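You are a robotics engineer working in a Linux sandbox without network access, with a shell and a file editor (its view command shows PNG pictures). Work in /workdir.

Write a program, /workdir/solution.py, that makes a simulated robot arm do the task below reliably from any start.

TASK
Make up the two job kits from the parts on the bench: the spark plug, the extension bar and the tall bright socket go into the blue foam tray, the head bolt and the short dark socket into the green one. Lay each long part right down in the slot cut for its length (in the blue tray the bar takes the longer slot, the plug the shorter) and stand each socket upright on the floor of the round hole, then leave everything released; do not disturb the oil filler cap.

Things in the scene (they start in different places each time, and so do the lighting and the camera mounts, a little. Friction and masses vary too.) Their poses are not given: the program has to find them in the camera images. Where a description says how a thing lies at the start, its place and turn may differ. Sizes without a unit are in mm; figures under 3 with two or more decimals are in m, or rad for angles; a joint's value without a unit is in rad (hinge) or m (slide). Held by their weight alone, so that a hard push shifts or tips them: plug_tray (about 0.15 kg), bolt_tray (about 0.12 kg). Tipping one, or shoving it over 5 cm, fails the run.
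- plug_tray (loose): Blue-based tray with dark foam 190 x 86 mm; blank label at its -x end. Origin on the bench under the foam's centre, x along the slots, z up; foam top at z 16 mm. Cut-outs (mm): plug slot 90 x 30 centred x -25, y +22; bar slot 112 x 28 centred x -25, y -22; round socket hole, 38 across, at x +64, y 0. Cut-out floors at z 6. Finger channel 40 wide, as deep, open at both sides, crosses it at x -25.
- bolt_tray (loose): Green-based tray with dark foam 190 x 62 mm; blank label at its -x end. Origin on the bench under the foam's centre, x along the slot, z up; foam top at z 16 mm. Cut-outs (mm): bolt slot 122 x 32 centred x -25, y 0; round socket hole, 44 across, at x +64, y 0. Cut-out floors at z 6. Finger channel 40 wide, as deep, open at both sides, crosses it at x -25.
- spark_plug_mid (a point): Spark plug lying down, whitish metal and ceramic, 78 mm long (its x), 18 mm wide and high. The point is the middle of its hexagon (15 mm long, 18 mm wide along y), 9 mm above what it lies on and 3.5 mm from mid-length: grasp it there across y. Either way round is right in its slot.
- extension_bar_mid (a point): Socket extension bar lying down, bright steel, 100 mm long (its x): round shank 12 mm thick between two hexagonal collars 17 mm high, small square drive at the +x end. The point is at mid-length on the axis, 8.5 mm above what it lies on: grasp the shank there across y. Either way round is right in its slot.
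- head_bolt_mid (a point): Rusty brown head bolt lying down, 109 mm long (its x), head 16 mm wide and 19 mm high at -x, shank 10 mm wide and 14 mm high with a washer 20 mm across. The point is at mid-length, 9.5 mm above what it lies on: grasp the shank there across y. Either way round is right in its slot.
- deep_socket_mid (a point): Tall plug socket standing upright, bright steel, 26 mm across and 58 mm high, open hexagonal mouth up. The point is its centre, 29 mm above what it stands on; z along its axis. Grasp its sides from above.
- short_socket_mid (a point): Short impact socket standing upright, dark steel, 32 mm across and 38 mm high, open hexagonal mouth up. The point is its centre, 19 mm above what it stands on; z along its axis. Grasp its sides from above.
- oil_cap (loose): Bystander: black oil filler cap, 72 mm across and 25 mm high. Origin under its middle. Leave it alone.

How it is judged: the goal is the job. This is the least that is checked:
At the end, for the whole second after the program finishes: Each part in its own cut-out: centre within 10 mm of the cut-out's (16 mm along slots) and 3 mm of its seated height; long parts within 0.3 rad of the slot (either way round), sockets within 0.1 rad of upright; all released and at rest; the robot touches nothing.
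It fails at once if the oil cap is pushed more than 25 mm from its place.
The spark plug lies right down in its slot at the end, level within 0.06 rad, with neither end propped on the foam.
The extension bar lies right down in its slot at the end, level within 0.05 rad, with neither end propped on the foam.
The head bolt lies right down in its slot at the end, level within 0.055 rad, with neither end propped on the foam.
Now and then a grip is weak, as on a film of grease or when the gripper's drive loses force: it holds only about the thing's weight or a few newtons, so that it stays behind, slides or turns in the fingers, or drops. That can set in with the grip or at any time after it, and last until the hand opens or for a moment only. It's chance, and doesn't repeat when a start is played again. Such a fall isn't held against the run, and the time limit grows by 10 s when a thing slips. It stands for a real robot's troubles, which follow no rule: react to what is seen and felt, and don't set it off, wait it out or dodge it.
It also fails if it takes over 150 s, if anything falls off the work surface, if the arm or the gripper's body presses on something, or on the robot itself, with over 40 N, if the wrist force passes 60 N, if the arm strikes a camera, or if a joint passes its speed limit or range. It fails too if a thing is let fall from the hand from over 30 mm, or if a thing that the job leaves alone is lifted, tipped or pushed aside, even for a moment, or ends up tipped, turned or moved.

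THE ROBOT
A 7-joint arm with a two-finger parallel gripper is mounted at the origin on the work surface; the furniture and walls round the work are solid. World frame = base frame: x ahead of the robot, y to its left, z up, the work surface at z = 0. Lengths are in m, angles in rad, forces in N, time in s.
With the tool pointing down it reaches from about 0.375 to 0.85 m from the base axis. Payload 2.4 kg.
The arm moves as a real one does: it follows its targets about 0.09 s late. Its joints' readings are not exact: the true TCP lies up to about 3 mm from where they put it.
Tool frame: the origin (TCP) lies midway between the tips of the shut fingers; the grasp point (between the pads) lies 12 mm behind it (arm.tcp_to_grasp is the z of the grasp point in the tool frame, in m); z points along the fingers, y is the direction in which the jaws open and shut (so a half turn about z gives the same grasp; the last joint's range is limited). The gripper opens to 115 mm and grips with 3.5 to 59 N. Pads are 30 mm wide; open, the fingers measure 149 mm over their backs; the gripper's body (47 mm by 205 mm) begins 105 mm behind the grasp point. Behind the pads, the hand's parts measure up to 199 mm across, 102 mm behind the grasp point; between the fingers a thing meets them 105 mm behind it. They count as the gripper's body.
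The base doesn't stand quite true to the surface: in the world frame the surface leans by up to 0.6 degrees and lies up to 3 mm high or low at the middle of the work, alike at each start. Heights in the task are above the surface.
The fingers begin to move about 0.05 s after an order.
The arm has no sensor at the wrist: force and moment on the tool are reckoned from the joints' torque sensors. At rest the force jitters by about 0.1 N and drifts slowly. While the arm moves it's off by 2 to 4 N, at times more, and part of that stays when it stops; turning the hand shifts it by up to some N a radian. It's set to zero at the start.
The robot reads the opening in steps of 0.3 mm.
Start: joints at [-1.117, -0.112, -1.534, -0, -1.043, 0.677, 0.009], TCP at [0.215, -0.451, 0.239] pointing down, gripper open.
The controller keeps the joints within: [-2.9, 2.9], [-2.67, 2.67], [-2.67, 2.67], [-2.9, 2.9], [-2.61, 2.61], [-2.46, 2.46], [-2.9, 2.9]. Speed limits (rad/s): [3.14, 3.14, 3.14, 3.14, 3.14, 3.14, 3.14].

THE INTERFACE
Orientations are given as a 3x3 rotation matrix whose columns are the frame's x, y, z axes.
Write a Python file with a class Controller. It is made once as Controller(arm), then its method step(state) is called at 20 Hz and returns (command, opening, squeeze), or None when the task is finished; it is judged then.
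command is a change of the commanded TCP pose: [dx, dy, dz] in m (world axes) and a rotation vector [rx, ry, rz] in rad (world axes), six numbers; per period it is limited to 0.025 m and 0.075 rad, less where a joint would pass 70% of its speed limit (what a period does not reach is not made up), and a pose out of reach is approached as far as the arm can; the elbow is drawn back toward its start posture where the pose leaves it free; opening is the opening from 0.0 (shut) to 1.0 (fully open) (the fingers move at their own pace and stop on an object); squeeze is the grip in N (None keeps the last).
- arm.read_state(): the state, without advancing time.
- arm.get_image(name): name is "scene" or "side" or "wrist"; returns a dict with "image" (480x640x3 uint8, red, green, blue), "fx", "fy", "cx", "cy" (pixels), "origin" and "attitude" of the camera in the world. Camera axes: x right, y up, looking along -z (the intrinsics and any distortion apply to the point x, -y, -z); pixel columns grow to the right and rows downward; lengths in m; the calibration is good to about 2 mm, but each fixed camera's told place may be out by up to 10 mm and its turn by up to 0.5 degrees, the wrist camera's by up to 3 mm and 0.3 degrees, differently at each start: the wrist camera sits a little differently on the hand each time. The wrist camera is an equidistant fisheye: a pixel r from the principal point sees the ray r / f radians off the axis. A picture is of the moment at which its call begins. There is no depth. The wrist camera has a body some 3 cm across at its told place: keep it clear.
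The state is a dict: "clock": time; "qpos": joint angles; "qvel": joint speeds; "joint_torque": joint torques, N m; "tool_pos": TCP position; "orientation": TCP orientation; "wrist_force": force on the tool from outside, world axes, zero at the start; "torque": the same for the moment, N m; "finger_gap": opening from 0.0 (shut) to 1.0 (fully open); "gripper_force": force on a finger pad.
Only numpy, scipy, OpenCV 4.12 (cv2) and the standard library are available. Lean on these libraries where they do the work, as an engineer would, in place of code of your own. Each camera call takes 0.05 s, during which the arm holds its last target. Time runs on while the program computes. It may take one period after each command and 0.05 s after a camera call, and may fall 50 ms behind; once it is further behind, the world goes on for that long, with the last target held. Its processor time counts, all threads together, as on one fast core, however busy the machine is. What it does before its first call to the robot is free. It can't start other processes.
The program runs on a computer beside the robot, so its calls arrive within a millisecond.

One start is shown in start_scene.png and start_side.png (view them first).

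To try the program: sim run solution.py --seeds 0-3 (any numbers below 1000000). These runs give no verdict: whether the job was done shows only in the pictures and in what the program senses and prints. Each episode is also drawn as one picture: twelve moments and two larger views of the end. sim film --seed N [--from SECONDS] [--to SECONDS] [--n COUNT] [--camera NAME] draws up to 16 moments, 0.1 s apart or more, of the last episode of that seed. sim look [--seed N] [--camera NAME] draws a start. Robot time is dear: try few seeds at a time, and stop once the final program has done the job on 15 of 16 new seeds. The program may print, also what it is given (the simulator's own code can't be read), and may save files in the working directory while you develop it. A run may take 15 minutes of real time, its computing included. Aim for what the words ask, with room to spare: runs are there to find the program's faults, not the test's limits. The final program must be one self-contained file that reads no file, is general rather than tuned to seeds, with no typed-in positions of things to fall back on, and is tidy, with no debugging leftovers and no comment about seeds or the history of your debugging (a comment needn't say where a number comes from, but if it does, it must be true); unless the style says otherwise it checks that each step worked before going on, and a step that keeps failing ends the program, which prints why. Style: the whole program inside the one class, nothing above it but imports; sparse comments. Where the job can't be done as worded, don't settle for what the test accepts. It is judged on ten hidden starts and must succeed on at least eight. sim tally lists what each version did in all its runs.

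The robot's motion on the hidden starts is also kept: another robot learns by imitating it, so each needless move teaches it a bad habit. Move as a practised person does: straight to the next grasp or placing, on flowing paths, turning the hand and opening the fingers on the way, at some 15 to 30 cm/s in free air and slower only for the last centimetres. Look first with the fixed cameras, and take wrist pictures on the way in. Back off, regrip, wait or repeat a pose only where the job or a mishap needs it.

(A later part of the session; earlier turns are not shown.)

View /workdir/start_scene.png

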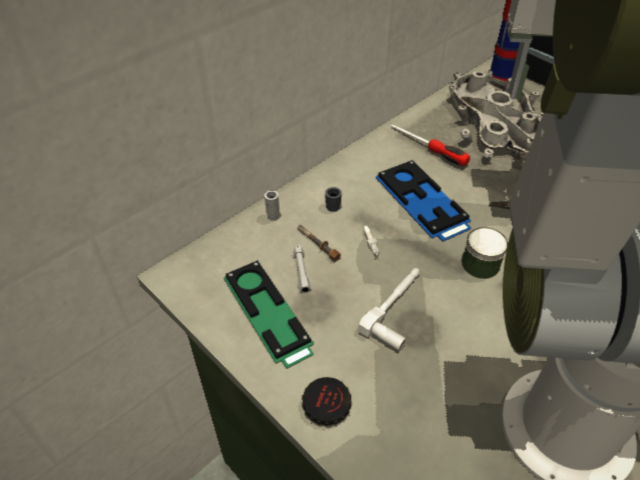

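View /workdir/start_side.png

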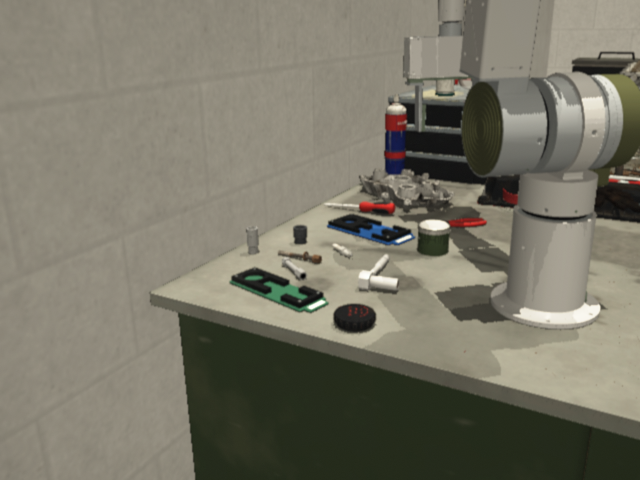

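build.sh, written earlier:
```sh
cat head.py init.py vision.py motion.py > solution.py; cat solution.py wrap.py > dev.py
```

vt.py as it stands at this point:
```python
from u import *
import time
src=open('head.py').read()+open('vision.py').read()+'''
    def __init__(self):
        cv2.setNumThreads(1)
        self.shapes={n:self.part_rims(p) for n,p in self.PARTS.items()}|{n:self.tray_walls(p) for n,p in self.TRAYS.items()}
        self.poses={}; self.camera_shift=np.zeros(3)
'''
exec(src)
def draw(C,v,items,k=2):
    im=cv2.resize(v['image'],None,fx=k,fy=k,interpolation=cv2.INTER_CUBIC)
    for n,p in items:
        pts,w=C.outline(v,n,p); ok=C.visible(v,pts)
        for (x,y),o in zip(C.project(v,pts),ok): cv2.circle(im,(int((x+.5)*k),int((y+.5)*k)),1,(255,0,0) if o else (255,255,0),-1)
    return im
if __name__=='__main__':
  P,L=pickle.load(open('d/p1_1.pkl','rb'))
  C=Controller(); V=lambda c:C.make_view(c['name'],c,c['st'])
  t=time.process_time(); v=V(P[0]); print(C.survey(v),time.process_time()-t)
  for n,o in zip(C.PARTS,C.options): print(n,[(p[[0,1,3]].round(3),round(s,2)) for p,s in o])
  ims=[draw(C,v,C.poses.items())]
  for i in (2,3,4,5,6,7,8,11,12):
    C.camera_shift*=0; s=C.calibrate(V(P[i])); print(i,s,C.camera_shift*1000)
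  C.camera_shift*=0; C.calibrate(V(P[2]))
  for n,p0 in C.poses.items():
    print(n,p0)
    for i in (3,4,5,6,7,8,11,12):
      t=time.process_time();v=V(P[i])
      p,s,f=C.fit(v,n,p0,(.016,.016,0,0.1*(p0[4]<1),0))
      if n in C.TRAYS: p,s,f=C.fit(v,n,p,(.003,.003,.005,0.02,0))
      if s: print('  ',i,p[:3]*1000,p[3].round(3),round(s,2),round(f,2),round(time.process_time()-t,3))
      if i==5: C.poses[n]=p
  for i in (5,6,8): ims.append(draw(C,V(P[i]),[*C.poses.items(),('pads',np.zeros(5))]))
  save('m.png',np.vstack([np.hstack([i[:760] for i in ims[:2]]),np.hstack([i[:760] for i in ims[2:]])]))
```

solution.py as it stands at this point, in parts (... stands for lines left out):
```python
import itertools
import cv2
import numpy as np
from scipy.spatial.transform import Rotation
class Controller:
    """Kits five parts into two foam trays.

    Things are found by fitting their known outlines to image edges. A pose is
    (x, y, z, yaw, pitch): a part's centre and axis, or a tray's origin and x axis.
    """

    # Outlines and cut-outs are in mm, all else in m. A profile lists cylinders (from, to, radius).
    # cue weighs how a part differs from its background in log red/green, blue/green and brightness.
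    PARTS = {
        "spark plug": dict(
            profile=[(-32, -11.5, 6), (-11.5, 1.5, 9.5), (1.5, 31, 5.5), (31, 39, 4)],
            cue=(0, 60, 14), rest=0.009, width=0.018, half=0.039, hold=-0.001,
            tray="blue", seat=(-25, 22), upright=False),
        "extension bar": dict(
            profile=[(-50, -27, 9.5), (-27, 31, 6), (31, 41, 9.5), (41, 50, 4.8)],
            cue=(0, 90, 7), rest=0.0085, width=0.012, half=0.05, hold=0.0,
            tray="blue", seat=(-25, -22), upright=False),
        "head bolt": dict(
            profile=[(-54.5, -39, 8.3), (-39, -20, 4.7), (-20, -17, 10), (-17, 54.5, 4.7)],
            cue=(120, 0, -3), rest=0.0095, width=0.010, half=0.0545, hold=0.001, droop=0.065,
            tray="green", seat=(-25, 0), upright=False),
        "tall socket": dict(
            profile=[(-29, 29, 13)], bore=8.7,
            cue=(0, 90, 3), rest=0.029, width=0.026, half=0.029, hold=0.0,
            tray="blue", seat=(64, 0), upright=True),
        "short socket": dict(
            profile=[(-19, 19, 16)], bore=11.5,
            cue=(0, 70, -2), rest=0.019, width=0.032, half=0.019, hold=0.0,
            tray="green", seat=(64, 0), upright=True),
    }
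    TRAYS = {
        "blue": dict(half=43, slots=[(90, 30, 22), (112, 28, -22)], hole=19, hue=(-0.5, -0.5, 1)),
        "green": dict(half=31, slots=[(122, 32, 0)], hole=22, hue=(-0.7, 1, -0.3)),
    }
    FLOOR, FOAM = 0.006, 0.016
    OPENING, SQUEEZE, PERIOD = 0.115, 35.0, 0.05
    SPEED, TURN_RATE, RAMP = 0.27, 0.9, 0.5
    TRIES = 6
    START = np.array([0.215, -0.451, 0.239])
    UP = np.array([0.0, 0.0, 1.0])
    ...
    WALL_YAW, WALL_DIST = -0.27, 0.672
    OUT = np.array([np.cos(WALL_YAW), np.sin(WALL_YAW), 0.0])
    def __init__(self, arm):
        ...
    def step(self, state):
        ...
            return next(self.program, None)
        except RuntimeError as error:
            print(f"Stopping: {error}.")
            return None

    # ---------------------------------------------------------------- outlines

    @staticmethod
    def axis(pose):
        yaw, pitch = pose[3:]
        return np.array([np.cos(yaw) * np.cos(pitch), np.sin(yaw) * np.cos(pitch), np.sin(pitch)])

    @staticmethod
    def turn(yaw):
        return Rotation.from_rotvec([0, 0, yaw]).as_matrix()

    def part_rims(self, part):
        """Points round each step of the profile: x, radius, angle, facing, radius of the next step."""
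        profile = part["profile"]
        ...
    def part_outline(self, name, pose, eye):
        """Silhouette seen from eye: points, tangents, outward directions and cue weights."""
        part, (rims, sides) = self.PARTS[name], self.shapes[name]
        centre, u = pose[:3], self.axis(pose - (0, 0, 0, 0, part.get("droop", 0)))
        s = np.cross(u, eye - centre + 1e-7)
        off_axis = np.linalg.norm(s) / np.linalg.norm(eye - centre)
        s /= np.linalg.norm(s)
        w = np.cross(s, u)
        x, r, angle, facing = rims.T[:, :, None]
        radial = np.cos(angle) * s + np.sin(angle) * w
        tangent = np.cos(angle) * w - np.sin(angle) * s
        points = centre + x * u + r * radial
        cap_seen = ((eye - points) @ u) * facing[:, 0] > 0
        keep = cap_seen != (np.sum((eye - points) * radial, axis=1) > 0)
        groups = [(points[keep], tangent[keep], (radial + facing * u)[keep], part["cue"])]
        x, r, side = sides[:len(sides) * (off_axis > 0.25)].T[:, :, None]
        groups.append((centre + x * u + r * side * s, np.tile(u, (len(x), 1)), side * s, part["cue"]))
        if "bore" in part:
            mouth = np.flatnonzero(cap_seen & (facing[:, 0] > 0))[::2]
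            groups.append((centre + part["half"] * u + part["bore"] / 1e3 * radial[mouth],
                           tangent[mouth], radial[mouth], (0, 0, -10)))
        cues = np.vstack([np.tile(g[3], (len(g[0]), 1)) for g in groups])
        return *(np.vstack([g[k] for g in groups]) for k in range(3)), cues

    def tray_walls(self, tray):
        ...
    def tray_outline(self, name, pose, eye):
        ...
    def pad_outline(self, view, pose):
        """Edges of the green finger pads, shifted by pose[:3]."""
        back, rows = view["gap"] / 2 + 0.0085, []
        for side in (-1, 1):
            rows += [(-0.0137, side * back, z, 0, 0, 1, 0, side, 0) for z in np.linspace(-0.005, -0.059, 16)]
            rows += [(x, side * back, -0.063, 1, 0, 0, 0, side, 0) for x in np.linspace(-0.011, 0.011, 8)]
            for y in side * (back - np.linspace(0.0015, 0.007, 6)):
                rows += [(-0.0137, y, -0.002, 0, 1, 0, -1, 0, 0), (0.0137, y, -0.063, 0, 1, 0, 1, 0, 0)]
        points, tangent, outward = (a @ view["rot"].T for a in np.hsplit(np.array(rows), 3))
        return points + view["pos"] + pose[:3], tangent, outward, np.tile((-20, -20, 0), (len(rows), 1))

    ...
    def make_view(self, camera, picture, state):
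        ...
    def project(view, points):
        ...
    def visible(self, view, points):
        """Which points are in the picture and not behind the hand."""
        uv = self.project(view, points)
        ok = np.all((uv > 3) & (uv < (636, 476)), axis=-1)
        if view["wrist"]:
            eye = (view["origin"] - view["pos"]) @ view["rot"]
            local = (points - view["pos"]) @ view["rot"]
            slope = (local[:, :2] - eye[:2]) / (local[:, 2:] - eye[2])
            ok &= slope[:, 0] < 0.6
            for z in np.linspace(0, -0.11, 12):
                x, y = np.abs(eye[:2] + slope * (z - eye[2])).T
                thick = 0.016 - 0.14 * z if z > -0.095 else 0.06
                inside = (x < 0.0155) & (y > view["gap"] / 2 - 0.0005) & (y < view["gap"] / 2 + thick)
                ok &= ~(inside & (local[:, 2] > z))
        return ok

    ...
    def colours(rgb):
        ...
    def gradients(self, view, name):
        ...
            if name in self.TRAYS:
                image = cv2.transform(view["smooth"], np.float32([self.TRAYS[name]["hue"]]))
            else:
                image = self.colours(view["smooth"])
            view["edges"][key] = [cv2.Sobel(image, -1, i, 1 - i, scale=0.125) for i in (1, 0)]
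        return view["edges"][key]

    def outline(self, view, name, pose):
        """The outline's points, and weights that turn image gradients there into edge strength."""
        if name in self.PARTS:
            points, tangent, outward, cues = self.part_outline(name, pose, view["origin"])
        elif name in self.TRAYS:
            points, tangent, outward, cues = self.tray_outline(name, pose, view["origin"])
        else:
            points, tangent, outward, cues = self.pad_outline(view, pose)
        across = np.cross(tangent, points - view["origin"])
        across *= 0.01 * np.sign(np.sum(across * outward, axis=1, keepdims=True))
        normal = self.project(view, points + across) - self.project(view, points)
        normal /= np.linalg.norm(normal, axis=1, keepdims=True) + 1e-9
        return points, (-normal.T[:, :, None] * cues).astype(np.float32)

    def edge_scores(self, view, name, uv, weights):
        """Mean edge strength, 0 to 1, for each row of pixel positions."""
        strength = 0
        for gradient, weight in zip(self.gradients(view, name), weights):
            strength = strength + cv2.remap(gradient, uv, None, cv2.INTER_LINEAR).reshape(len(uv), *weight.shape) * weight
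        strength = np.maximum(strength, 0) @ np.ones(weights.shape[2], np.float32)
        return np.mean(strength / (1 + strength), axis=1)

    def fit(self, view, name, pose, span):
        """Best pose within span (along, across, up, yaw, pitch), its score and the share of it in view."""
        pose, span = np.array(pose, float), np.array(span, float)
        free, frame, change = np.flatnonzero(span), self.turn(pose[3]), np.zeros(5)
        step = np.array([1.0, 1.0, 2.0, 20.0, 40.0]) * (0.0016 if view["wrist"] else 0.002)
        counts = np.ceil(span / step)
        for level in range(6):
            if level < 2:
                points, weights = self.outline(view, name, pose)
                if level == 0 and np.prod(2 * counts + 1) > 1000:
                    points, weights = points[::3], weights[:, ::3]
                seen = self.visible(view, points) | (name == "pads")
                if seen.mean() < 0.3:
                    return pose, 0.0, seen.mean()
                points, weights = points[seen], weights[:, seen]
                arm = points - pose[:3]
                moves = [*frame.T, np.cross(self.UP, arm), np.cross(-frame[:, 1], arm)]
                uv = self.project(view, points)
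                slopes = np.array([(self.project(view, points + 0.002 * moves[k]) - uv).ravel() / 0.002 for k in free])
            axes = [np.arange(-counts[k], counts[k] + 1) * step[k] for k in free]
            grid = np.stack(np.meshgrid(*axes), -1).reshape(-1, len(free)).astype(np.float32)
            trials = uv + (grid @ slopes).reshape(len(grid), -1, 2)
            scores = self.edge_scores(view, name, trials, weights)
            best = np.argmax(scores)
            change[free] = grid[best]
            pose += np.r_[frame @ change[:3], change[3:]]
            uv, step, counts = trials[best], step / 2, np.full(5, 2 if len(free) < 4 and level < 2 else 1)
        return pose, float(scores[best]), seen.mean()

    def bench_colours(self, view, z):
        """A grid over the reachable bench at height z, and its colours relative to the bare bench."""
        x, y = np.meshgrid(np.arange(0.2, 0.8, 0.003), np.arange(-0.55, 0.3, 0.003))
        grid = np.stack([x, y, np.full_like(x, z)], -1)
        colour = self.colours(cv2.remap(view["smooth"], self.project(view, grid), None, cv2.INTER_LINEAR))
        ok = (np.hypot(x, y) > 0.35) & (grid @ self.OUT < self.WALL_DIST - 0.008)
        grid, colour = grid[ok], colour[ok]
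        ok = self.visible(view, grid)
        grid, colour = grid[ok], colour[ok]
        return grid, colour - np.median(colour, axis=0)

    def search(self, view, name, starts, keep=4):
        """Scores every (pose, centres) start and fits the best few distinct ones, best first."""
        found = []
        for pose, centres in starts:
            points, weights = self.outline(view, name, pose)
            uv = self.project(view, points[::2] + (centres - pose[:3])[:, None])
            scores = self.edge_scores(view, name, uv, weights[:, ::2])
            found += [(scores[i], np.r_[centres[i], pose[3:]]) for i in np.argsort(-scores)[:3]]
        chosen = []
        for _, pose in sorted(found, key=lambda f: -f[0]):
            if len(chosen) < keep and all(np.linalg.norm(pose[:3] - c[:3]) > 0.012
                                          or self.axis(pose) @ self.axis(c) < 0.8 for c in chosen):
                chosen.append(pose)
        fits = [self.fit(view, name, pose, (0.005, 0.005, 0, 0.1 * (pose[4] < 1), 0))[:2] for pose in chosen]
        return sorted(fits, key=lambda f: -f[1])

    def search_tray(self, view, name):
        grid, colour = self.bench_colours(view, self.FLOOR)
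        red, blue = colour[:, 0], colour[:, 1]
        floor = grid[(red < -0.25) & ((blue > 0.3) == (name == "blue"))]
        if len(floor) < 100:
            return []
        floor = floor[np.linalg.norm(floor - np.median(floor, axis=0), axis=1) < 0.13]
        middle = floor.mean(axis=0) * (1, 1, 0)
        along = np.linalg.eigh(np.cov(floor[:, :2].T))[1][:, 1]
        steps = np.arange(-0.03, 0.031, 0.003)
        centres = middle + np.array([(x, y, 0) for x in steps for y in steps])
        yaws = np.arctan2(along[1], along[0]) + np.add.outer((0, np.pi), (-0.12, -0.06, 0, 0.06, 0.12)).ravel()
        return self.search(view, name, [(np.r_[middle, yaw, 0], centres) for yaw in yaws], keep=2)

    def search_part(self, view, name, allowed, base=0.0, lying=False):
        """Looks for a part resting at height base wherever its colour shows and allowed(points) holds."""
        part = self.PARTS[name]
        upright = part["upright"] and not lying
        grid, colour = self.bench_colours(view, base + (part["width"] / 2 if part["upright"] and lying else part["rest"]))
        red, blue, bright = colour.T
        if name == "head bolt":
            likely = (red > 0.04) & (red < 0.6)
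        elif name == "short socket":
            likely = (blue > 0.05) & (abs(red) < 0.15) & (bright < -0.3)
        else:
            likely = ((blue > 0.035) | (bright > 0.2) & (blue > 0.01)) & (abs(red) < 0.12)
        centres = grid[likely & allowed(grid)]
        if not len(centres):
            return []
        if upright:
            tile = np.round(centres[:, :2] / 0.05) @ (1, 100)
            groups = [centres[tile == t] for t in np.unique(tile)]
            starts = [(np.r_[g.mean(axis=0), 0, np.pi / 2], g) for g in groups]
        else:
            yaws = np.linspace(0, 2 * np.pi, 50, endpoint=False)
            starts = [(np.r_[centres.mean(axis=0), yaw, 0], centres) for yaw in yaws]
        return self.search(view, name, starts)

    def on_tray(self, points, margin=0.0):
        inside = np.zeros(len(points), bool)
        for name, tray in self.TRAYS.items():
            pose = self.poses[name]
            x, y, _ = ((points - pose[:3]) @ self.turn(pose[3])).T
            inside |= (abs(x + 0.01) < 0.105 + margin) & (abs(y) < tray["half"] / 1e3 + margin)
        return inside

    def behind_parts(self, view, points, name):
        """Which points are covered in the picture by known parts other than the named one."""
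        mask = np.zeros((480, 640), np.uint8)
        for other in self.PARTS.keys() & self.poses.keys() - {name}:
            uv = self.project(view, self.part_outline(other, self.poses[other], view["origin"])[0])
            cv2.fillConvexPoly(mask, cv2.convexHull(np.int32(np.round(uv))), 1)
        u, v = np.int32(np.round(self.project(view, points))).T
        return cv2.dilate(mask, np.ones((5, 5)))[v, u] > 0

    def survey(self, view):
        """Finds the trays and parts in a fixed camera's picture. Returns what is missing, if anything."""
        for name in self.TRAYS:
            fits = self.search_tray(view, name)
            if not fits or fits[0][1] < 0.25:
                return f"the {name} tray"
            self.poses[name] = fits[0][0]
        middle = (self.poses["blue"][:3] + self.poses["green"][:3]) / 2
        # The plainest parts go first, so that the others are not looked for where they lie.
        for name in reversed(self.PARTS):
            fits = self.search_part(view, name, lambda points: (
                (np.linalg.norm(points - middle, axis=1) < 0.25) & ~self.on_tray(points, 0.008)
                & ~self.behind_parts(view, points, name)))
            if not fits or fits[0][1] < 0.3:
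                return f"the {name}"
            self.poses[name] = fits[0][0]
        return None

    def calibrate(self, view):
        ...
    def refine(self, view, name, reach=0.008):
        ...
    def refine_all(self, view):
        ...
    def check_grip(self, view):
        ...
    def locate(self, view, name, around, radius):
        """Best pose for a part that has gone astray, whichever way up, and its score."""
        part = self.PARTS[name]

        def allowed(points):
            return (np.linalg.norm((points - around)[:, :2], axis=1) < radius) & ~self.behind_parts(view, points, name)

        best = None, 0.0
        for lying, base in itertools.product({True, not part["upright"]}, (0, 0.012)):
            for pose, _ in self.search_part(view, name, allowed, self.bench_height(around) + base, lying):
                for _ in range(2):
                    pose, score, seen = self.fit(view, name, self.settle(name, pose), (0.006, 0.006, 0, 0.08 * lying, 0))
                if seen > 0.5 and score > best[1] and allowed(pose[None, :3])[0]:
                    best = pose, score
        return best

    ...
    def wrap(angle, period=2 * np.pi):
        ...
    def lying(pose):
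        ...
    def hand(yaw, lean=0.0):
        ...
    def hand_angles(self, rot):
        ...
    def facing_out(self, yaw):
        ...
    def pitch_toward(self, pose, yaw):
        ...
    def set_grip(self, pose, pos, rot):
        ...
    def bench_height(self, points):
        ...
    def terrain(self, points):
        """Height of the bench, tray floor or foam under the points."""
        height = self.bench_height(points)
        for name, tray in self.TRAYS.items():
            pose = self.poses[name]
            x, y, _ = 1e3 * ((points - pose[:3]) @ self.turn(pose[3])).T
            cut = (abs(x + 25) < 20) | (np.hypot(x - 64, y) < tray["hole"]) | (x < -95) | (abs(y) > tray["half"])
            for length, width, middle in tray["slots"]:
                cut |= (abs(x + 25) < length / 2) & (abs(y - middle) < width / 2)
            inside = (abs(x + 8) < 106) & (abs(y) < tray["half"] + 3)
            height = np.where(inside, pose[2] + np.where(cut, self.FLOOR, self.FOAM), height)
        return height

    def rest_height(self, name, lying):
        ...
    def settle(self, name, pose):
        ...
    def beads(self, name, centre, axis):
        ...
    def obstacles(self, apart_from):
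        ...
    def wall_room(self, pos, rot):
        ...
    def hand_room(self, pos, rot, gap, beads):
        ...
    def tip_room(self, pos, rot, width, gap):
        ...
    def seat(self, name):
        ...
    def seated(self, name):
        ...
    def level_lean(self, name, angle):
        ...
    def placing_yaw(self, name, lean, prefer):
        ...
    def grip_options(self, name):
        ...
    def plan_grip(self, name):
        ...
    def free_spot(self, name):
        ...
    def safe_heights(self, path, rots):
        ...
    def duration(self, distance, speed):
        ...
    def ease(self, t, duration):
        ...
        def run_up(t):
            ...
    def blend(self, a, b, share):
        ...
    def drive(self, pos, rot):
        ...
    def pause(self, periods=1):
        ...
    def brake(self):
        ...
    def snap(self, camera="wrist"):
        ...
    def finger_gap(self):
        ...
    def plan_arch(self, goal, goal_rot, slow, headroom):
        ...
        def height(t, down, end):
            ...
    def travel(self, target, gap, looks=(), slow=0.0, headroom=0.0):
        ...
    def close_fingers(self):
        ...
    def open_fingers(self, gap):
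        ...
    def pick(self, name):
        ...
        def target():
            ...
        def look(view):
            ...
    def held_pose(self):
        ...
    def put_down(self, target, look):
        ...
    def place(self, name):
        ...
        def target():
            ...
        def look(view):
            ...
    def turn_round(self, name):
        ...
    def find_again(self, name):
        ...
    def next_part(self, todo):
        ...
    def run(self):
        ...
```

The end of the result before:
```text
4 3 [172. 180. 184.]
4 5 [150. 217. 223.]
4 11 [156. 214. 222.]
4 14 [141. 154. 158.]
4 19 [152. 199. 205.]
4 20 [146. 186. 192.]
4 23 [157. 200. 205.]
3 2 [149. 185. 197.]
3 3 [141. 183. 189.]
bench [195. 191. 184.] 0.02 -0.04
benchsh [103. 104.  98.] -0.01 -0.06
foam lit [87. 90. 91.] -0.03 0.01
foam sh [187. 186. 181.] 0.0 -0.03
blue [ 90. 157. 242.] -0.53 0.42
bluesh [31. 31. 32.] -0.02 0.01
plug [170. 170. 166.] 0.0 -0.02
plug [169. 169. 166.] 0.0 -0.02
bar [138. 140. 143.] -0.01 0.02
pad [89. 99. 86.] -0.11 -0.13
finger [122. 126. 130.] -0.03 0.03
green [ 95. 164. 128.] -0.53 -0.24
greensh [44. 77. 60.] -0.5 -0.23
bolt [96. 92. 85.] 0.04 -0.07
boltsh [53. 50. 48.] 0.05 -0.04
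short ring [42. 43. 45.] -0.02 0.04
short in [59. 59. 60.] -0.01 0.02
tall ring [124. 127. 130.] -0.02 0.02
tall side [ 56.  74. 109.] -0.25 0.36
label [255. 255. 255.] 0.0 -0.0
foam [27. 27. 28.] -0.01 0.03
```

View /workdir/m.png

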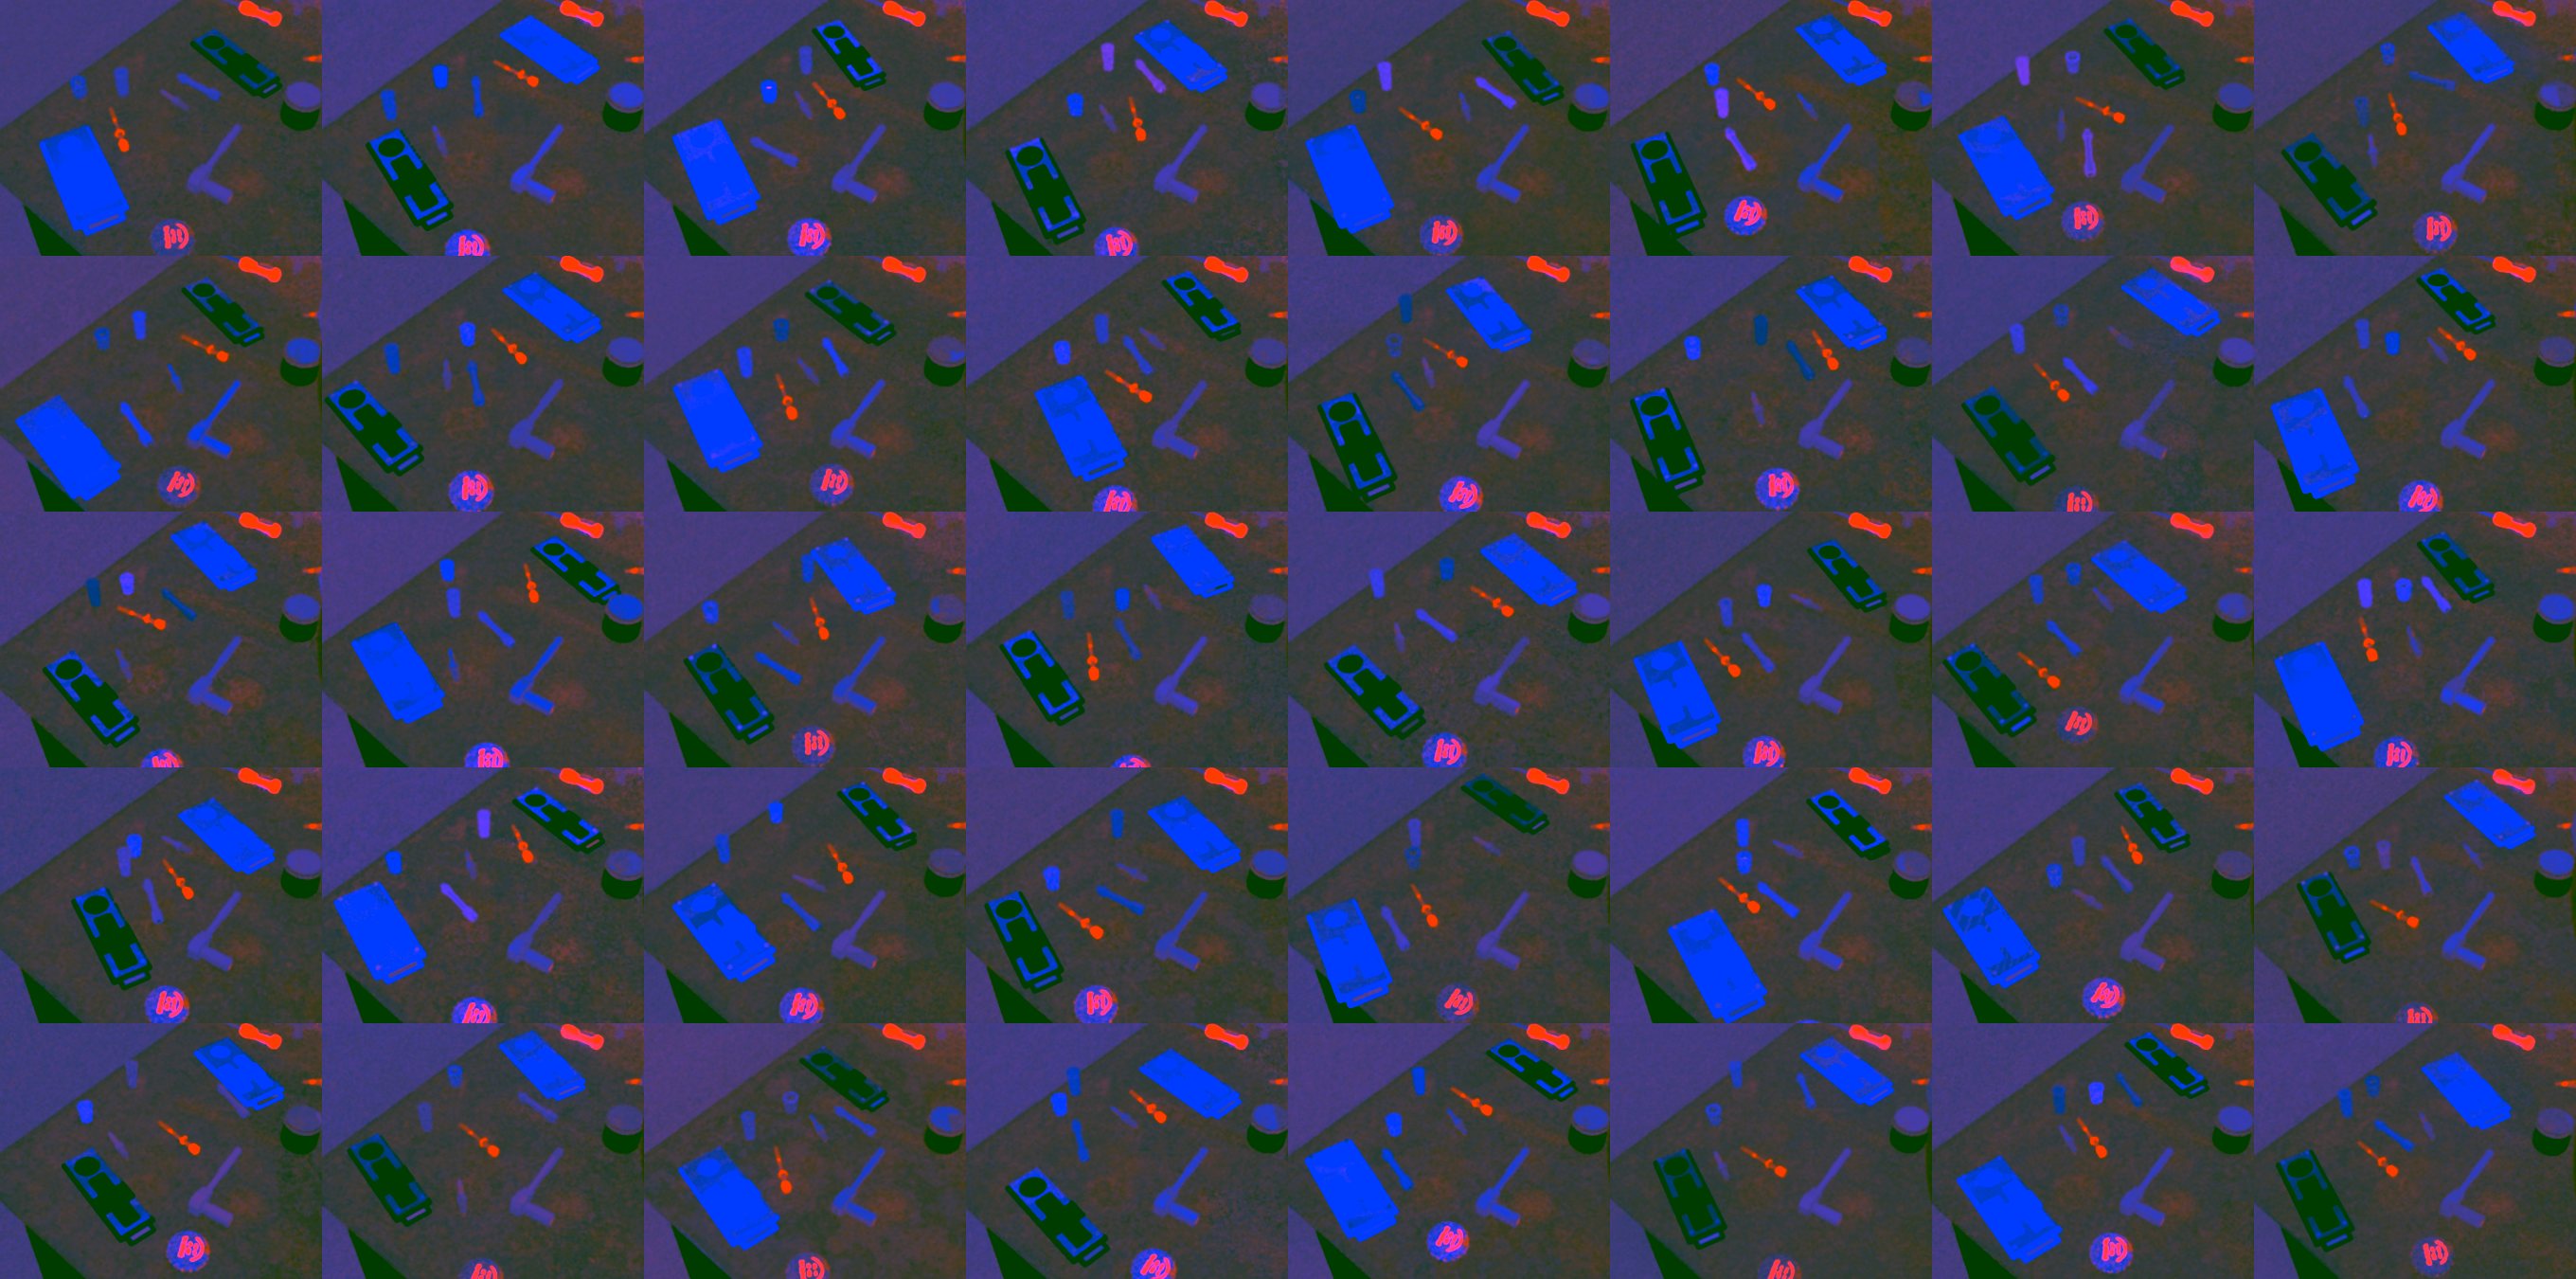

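```bash
cd /workdir; python3 - <<'E'
s=open('head.py').read()
s=s.replace("    # cue weighs how a part differs from its background in log red/green, blue/green and brightness.\n","    # cue weighs the two signs of a part's edge: a fall in its own colour, and a fall in brightness.\n")
s=s.replace("cue=(0, 60, 14)",'colour="white", cue=(5, 9)').replace("cue=(0, 90, 7)",'colour="steel", cue=(8, 2)').replace("cue=(120, 0, -3)",'colour="rust", cue=(9, 0)').replace("cue=(0, 90, 3)",'colour="steel", cue=(8, 1)').replace("cue=(0, 70, -2)",'colour="dark", cue=(8, 0)')
open('head.py','w').write(s)
s=open('vision.py').read()
s=s.replace('''            mouth = np.flatnonzero(cap_seen & (facing[:, 0] > 0))[::2]
            groups.append((centre + part["half"] * u + part["bore"] / 1e3 * radial[mouth],
                           tangent[mouth], radial[mouth], (0, 0, -10)))
''','''            mouth = cap_seen & (facing[:, 0] > 0) & (abs(u[2]) > 0.7)
            groups.append((points[mouth], tangent[mouth], radial[mouth], (0, 12)))
            groups.append((centre + part["half"] * u + part["bore"] / 1e3 * radial[mouth],
                           tangent[mouth], radial[mouth], (0, -12)))
''')
s=s.replace("np.tile((-20, -20, 0), (len(rows), 1))","np.full((len(rows), 1), 20)")
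a=s.index("    @staticmethod\n    def colours"); b=s.index("    def outline(")
s=s[:a]+'''    def bench_grid(self, view, z, spacing):
        """Points at height z over the part of the bench that is within reach and in view."""
        x, y = np.meshgrid(np.arange(0.2, 0.8, spacing), np.arange(-0.5, 0.25, spacing))
        grid = np.stack([x, y, np.full_like(x, z)], -1)
        grid = grid[(np.hypot(x, y) > 0.35) & (grid @ self.OUT < self.WALL_DIST - 0.008)]
        return grid[self.visible(view, grid)]

    def sample(self, view, image, points):
        u, v = np.int32(np.round(self.project(view, points))).T
        return image[np.clip(v, 0, 479), np.clip(u, 0, 639)]

    def colours(self, view):
        """Log red/green and blue/green, which shadows leave alone, and log brightness, against the lit bench."""
        if "colours" not in view:
            red, green, blue = cv2.split(cv2.log(view["smooth"] + 6))
            grid = self.bench_grid(view, 0, 0.015)
            grid = grid[~self.on_tray(grid, 0.008)]
            view["colours"] = [image - np.float32(np.percentile(self.sample(view, image, grid), rank))
                               for image, rank in ((red - green, 50), (blue - green, 50), (green, 80))]
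        return view["colours"]

    def cue_maps(self, view, name):
        """The images in which a thing stands out. For a part, the first is how like it each pixel is, 0 to 1."""
        def ramp(image, zero, one):
            return np.clip((image - zero) * (1 / (one - zero)), 0, 1)

        if name in self.TRAYS:
            return [cv2.transform(view["smooth"], np.float32([self.TRAYS[name]["hue"]]))]
        if name == "pads":
            return [cv2.transform(cv2.log(view["smooth"] + 6), np.float32([(-1, 2, -1)]))]
        red, blue, bright = self.colours(view)
        grey = ramp(red, -0.25, -0.12)
        colour = self.PARTS[name]["colour"]
        if colour == "rust":
            like = ramp(red, 0.012, 0.055)
        elif colour == "white":
            like = grey * ramp(blue, 0.003, 0.035) * ramp(bright, -1.0, -0.6)
        else:
            like = grey * ramp(blue - 0.5 * red, 0.012, 0.055)
            like *= ramp(bright, -1.2, -0.75) if colour == "steel" else ramp(bright, -0.15, -0.45)
        like = cv2.GaussianBlur(cv2.morphologyEx(like, cv2.MORPH_OPEN, np.ones((3, 3))), (5, 5), 0.7)
        return [like, grey * np.maximum(bright + 2.2, 0)]

    def features(self, view, name):
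        """A thing's first cue map, and the x and y gradients of all of them."""
        if name not in view["features"]:
            maps = self.cue_maps(view, name)
            stack = cv2.merge(maps)
            view["features"][name] = maps[0], [cv2.Sobel(stack, -1, i, 1 - i, scale=0.125) for i in (1, 0)]
        return view["features"][name]

'''+s[b:]
s=s.replace("edges={}","features={}").replace("zip(self.gradients(view, name), weights)","zip(self.features(view, name)[1], weights)")
s=s.replace('''        return pose, float(scores[best]), seen.mean()
''','''        score = float(scores[best])
        if name in self.PARTS:
            score *= 0.3 + 0.7 * self.filled(view, name, pose)
        return pose, score, seen.mean()

    def filled(self, view, name, pose):
        """How much of a part at this pose has its colour."""
        part, frame = self.PARTS[name], self.turn(pose[3])
        if self.lying(pose):
            points = pose[:3] + np.linspace(-0.8, 0.9, 20)[:, None] * part["half"] * self.axis(pose)
        else:
            angle = np.linspace(0, 2 * np.pi, 20)[:, None]
            ring = np.cos(angle) * frame[:, 1] + np.sin(angle) * np.cross(frame[:, 1], self.axis(pose))
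            points = pose[:3] + part["half"] * self.axis(pose) + (part["width"] / 2 - 0.002) * ring
        points = points[self.visible(view, points)]
        return self.sample(view, self.features(view, name)[0], points).sum() / max(len(points), 1)
''')
a=s.index("    def bench_colours"); b=s.index("    def search(")
s=s[:a]+s[b:]
s=s.replace('''        grid, colour = self.bench_colours(view, self.FLOOR)
        red, blue = colour[:, 0], colour[:, 1]
''','''        grid = self.bench_grid(view, self.FLOOR, 0.003)
        red, blue, _ = (self.sample(view, image, grid) for image in self.colours(view))
''')
a=s.index("        part = self.PARTS[name]\n        upright = part"); b=s.index("        if not len(centres)")
s=s[:a]+'''        upright = self.PARTS[name]["upright"] and not lying
        grid = self.bench_grid(view, base + self.rest_height(name, not upright), 0.003)
        grid = grid[allowed(grid)]
        like = cv2.dilate(self.features(view, name)[0], np.ones((15, 15) if upright and view["wrist"] else (3, 3)))
        centres = grid[self.sample(view, like, grid) > 0.4]
'''+s[b:]
s=s.replace('''        for name, tray in self.TRAYS.items():
            pose = self.poses[name]
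            x, y, _ = ((points - pose[:3]) @ self.turn(pose[3])).T
            inside |= (abs(x + 0.01) < 0.105 + margin) & (abs(y) < tray["half"] / 1e3 + margin)''','''        for name in self.TRAYS.keys() & self.poses.keys():
            pose = self.poses[name]
            x, y, _ = ((points - pose[:3]) @ self.turn(pose[3])).T
            inside |= (abs(x + 0.01) < 0.105 + margin) & (abs(y) < self.TRAYS[name]["half"] / 1e3 + margin)''')
s=s.replace('''        u, v = np.int32(np.round(self.project(view, points))).T
        return cv2.dilate(mask, np.ones((5, 5)))[v, u] > 0''','''        return self.sample(view, cv2.dilate(mask, np.ones((5, 5))), points) > 0''')
s=s.replace("def search(self, view, name, starts, keep=4)","def search(self, view, name, starts, keep=6)")
s=s.replace("~self.on_tray(points, 0.008)\n","~self.on_tray(points, 0.003)\n")
s=s.replace("(x < 0.0155) & (y > view[\"gap\"] / 2 - 0.0005)","(x < 0.0155) & (y > view[\"gap\"] / 2 + 0.0008)")
open('vision.py','w').write(s)
s=open('vt.py').read()
a=s.index("src="); b=s.index("def draw")
s=s[:a]+"exec(open('solution.py').read().replace('def __init__(self, arm)','def __init__(self, arm=None)'))\n"+s[b:s.index("if __name__")]
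open('vt.py','w').write(s)
E
sh build.sh; cat > t3.py <<'E'
from vt import *
out=pickle.load(open('looks.pkl','rb')); I=[]
for k,c in enumerate(out):
    C=Controller(); v=C.make_view('scene',c,c['st']); o=[]
    sp=C.search_part
    def f(view,name,*a):
        r=sp(view,name,*a); oth=[s for p,s in r if np.linalg.norm(p[:2]-r[0][0][:2])>.03]; flip=[s for p,s in r if C.axis(p)@C.axis(r[0][0])<-.8]
        o.append(f"{name[:5]} {r[0][1]:.2f}/{max(oth,default=0):.2f}/{max(flip,default=0):.2f}" if r else 'none'); return r
    C.search_part=f; t=time.process_time()
    print(k,C.survey(v),' '.join(o),round(time.process_time()-t,2), 'out',[int(1e3*C.poses[n][:3]@C.OUT) for n in C.poses])
    I.append(draw(C,v,C.poses.items(),1)[130:400,160:500])
save('m.png',np.vstack([np.hstack(I[i:i+8]) for i in range(0,40,8)]))
E
python3 t3.py
```

View /workdir/m.png

```text
0 None short 0.46/0.16/0.00 tall  0.58/0.13/0.00 head  0.61/0.27/0.37 exten 0.72/0.26/0.63 spark 0.64/0.29/0.54 0.46 out [474, 446, 621, 559, 497, 453, 462]
1 None short 0.50/0.22/0.00 tall  0.62/0.16/0.00 head  0.65/0.29/0.45 exten 0.64/0.28/0.54 spark 0.66/0.42/0.57 0.32 out [484, 468, 583, 595, 486, 503, 475]
2 None short 0.47/0.15/0.00 tall  0.54/0.11/0.00 head  0.66/0.29/0.43 exten 0.70/0.26/0.58 spark 0.66/0.27/0.58 0.36 out [502, 511, 543, 541, 452, 444, 477]
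3 None short 0.47/0.20/0.00 tall  0.56/0.14/0.00 head  0.67/0.31/0.43 exten 0.66/0.25/0.55 spark 0.64/0.26/0.56 0.33 out [493, 463, 541, 578, 442, 498, 479]
4 None short 0.45/0.15/0.00 tall  0.60/0.16/0.00 head  0.65/0.28/0.41 exten 0.71/0.29/0.60 spark 0.64/0.19/0.56 0.3 out [506, 440, 605, 607, 488, 431, 447]
5 None short 0.48/0.20/0.00 tall  0.56/0.15/0.00 head  0.65/0.30/0.44 exten 0.66/0.32/0.55 spark 0.63/0.19/0.55 0.3 out [480, 500, 612, 535, 521, 451, 418]
6 None short 0.44/0.14/0.00 tall  0.57/0.14/0.00 head  0.67/0.29/0.46 exten 0.68/0.30/0.55 spark 0.64/0.13/0.56 0.3 out [505, 501, 577, 627, 460, 406, 484]
7 None short 0.41/0.22/0.00 tall  0.49/0.18/0.00 head  0.64/0.30/0.40 exten 0.70/0.32/0.60 spark 0.61/0.29/0.53 0.32 out [506, 481, 606, 525, 490, 494, 458]
8 None short 0.38/0.16/0.00 tall  0.57/0.11/0.00 head  0.64/0.28/0.47 exten 0.68/0.30/0.54 spark 0.62/0.26/0.54 0.34 out [474, 480, 594, 557, 436, 412, 423]
9 None short 0.54/0.21/0.00 tall  0.60/0.15/0.00 head  0.67/0.31/0.47 exten 0.66/0.21/0.55 spark 0.64/0.47/0.57 0.26 out [476, 526, 538, 595, 467, 452, 502]
10 None short 0.38/0.14/0.00 tall  0.58/0.15/0.00 head  0.60/0.28/0.39 exten 0.67/0.24/0.56 spark 0.66/0.32/0.55 0.35 out [511, 505, 559, 544, 446, 441, 451]
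11 None short 0.48/0.15/0.00 tall  0.58/0.19/0.00 head  0.67/0.29/0.45 exten 0.67/0.28/0.57 spark 0.71/0.33/0.63 0.36 out [444, 470, 575, 556, 435, 473, 476]
12 the short socket short 0.30/0.23/0.00 0.06 out [511, 475]
13 None short 0.53/0.20/0.00 tall  0.60/0.14/0.00 head  0.65/0.31/0.45 exten 0.67/0.17/0.55 spark 0.69/0.34/0.58 0.3 out [464, 500, 606, 531, 419, 437, 415]
14 None short 0.38/0.21/0.00 tall  0.57/0.13/0.00 head  0.58/0.26/0.36 exten 0.70/0.23/0.59 spark 0.60/0.27/0.50 0.31 out [474, 482, 601, 611, 502, 472, 473]
15 None short 0.48/0.17/0.00 tall  0.61/0.12/0.00 head  0.62/0.30/0.45 exten 0.64/0.26/0.52 spark 0.65/0.25/0.58 0.34 out [493, 535, 532, 586, 448, 501, 459]
16 None short 0.43/0.19/0.00 tall  0.58/0.14/0.00 head  0.66/0.30/0.45 exten 0.64/0.22/0.56 spark 0.63/0.29/0.55 0.36 out [516, 451, 579, 602, 506, 473, 447]
17 None short 0.50/0.17/0.00 tall  0.60/0.15/0.00 head  0.64/0.32/0.41 exten 0.68/0.32/0.56 spark 0.67/0.40/0.58 0.34 out [513, 426, 609, 527, 467, 440, 436]
18 None short 0.44/0.21/0.00 tall  0.59/0.17/0.00 head  0.65/0.31/0.42 exten 0.71/0.26/0.60 spark 0.64/0.20/0.54 0.31 out [487, 468, 612, 545, 455, 431, 473]
19 None short 0.46/0.21/0.00 tall  0.56/0.10/0.00 head  0.66/0.30/0.40 exten 0.64/0.26/0.56 spark 0.66/0.27/0.59 0.35 out [487, 504, 504, 566, 462, 440, 470]
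20 None short 0.47/0.21/0.00 tall  0.55/0.16/0.00 head  0.62/0.30/0.43 exten 0.66/0.25/0.55 spark 0.68/0.36/0.59 0.32 out [448, 468, 559, 629, 443, 485, 509]
21 None short 0.42/0.16/0.00 tall  0.52/0.17/0.00 head  0.62/0.29/0.41 exten 0.63/0.30/0.55 spark 0.61/0.26/0.52 0.34 out [491, 443, 515, 532, 480, 438, 447]
22 None short 0.39/0.21/0.00 tall  0.61/0.17/0.00 head  0.55/0.26/0.36 exten 0.67/0.29/0.56 spark 0.64/0.26/0.57 0.39 out [488, 509, 575, 593, 467, 484, 489]
23 None short 0.44/0.16/0.00 tall  0.56/0.13/0.00 head  0.63/0.30/0.42 exten 0.67/0.24/0.57 spark 0.72/0.14/0.62 0.36 out [492, 514, 533, 576, 508, 487, 433]
24 None short 0.48/0.21/0.00 tall  0.64/0.16/0.00 head  0.67/0.33/0.45 exten 0.65/0.26/0.55 spark 0.64/0.26/0.58 0.32 out [452, 450, 555, 532, 444, 443, 500]
25 None short 0.51/0.15/0.00 tall  0.60/0.14/0.00 head  0.59/0.20/0.42 exten 0.68/0.27/0.58 spark 0.68/0.22/0.59 0.35 out [531, 465, 615, 549, 472, 465, 506]
26 None short 0.50/0.17/0.00 tall  0.58/0.13/0.00 head  0.66/0.31/0.47 exten 0.68/0.26/0.54 spark 0.63/0.30/0.52 0.31 out [501, 478, 627, 624, 442, 421, 449]
27 None short 0.50/0.19/0.00 tall  0.57/0.20/0.00 head  0.67/0.30/0.44 exten 0.71/0.23/0.61 spark 0.64/0.08/0.52 0.32 out [452, 515, 564, 566, 465, 442, 467]
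28 None short 0.37/0.12/0.00 tall  0.56/0.12/0.00 head  0.58/0.29/0.37 exten 0.68/0.22/0.56 spark 0.62/0.22/0.53 0.36 out [494, 527, 545, 584, 459, 462, 463]
29 None short 0.45/0.14/0.00 tall  0.59/0.23/0.00 head  0.67/0.29/0.43 exten 0.70/0.28/0.60 spark 0.69/0.46/0.59 0.33 out [416, 454, 523, 574, 486, 424, 490]
30 None short 0.46/0.17/0.00 tall  0.58/0.19/0.00 head  0.61/0.30/0.40 exten 0.66/0.22/0.56 spark 0.62/0.19/0.49 0.39 out [520, 495, 518, 519, 471, 441, 435]
31 None short 0.38/0.20/0.00 tall  0.47/0.16/0.00 head  0.53/0.26/0.37 exten 0.61/0.25/0.56 spark 0.61/0.28/0.53 0.41 out [475, 525, 586, 537, 442, 461, 415]
32 None short 0.49/0.21/0.00 tall  0.53/0.10/0.00 head  0.67/0.30/0.45 exten 0.65/0.15/0.61 spark 0.63/0.28/0.56 0.33 out [465, 450, 608, 606, 437, 419, 506]
33 None short 0.41/0.21/0.00 tall  0.49/0.17/0.00 head  0.58/0.27/0.40 exten 0.68/0.24/0.58 spark 0.63/0.27/0.51 0.37 out [511, 531, 609, 564, 465, 434, 394]
34 None short 0.35/0.14/0.00 tall  0.57/0.18/0.00 head  0.62/0.28/0.38 exten 0.71/0.27/0.62 spark 0.61/0.25/0.53 0.34 out [479, 516, 534, 545, 442, 416, 455]
35 None short 0.51/0.21/0.00 tall  0.55/0.15/0.00 head  0.64/0.32/0.45 exten 0.67/0.29/0.53 spark 0.67/0.26/0.57 0.32 out [470, 442, 610, 629, 487, 524, 498]
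36 None short 0.46/0.19/0.00 tall  0.60/0.12/0.00 head  0.65/0.31/0.45 exten 0.66/0.22/0.53 spark 0.65/0.26/0.58 0.38 out [521, 464, 553, 593, 494, 484, 473]
37 None short 0.34/0.20/0.00 tall  0.53/0.18/0.00 head  0.54/0.26/0.39 exten 0.69/0.24/0.59 spark 0.56/0.30/0.48 0.41 out [472, 484, 575, 615, 436, 493, 481]
38 None short 0.50/0.16/0.00 tall  0.55/0.12/0.00 head  0.66/0.31/0.43 exten 0.66/0.28/0.58 spark 0.63/0.27/0.57 0.32 out [472, 488, 526, 562, 465, 496, 491]
39 None short 0.40/0.22/0.00 tall  0.59/0.16/0.00 head  0.59/0.30/0.38 exten 0.71/0.24/0.61 spark 0.63/0.25/0.56 0.34 out [475, 507, 609, 607, 480, 496, 460]
```

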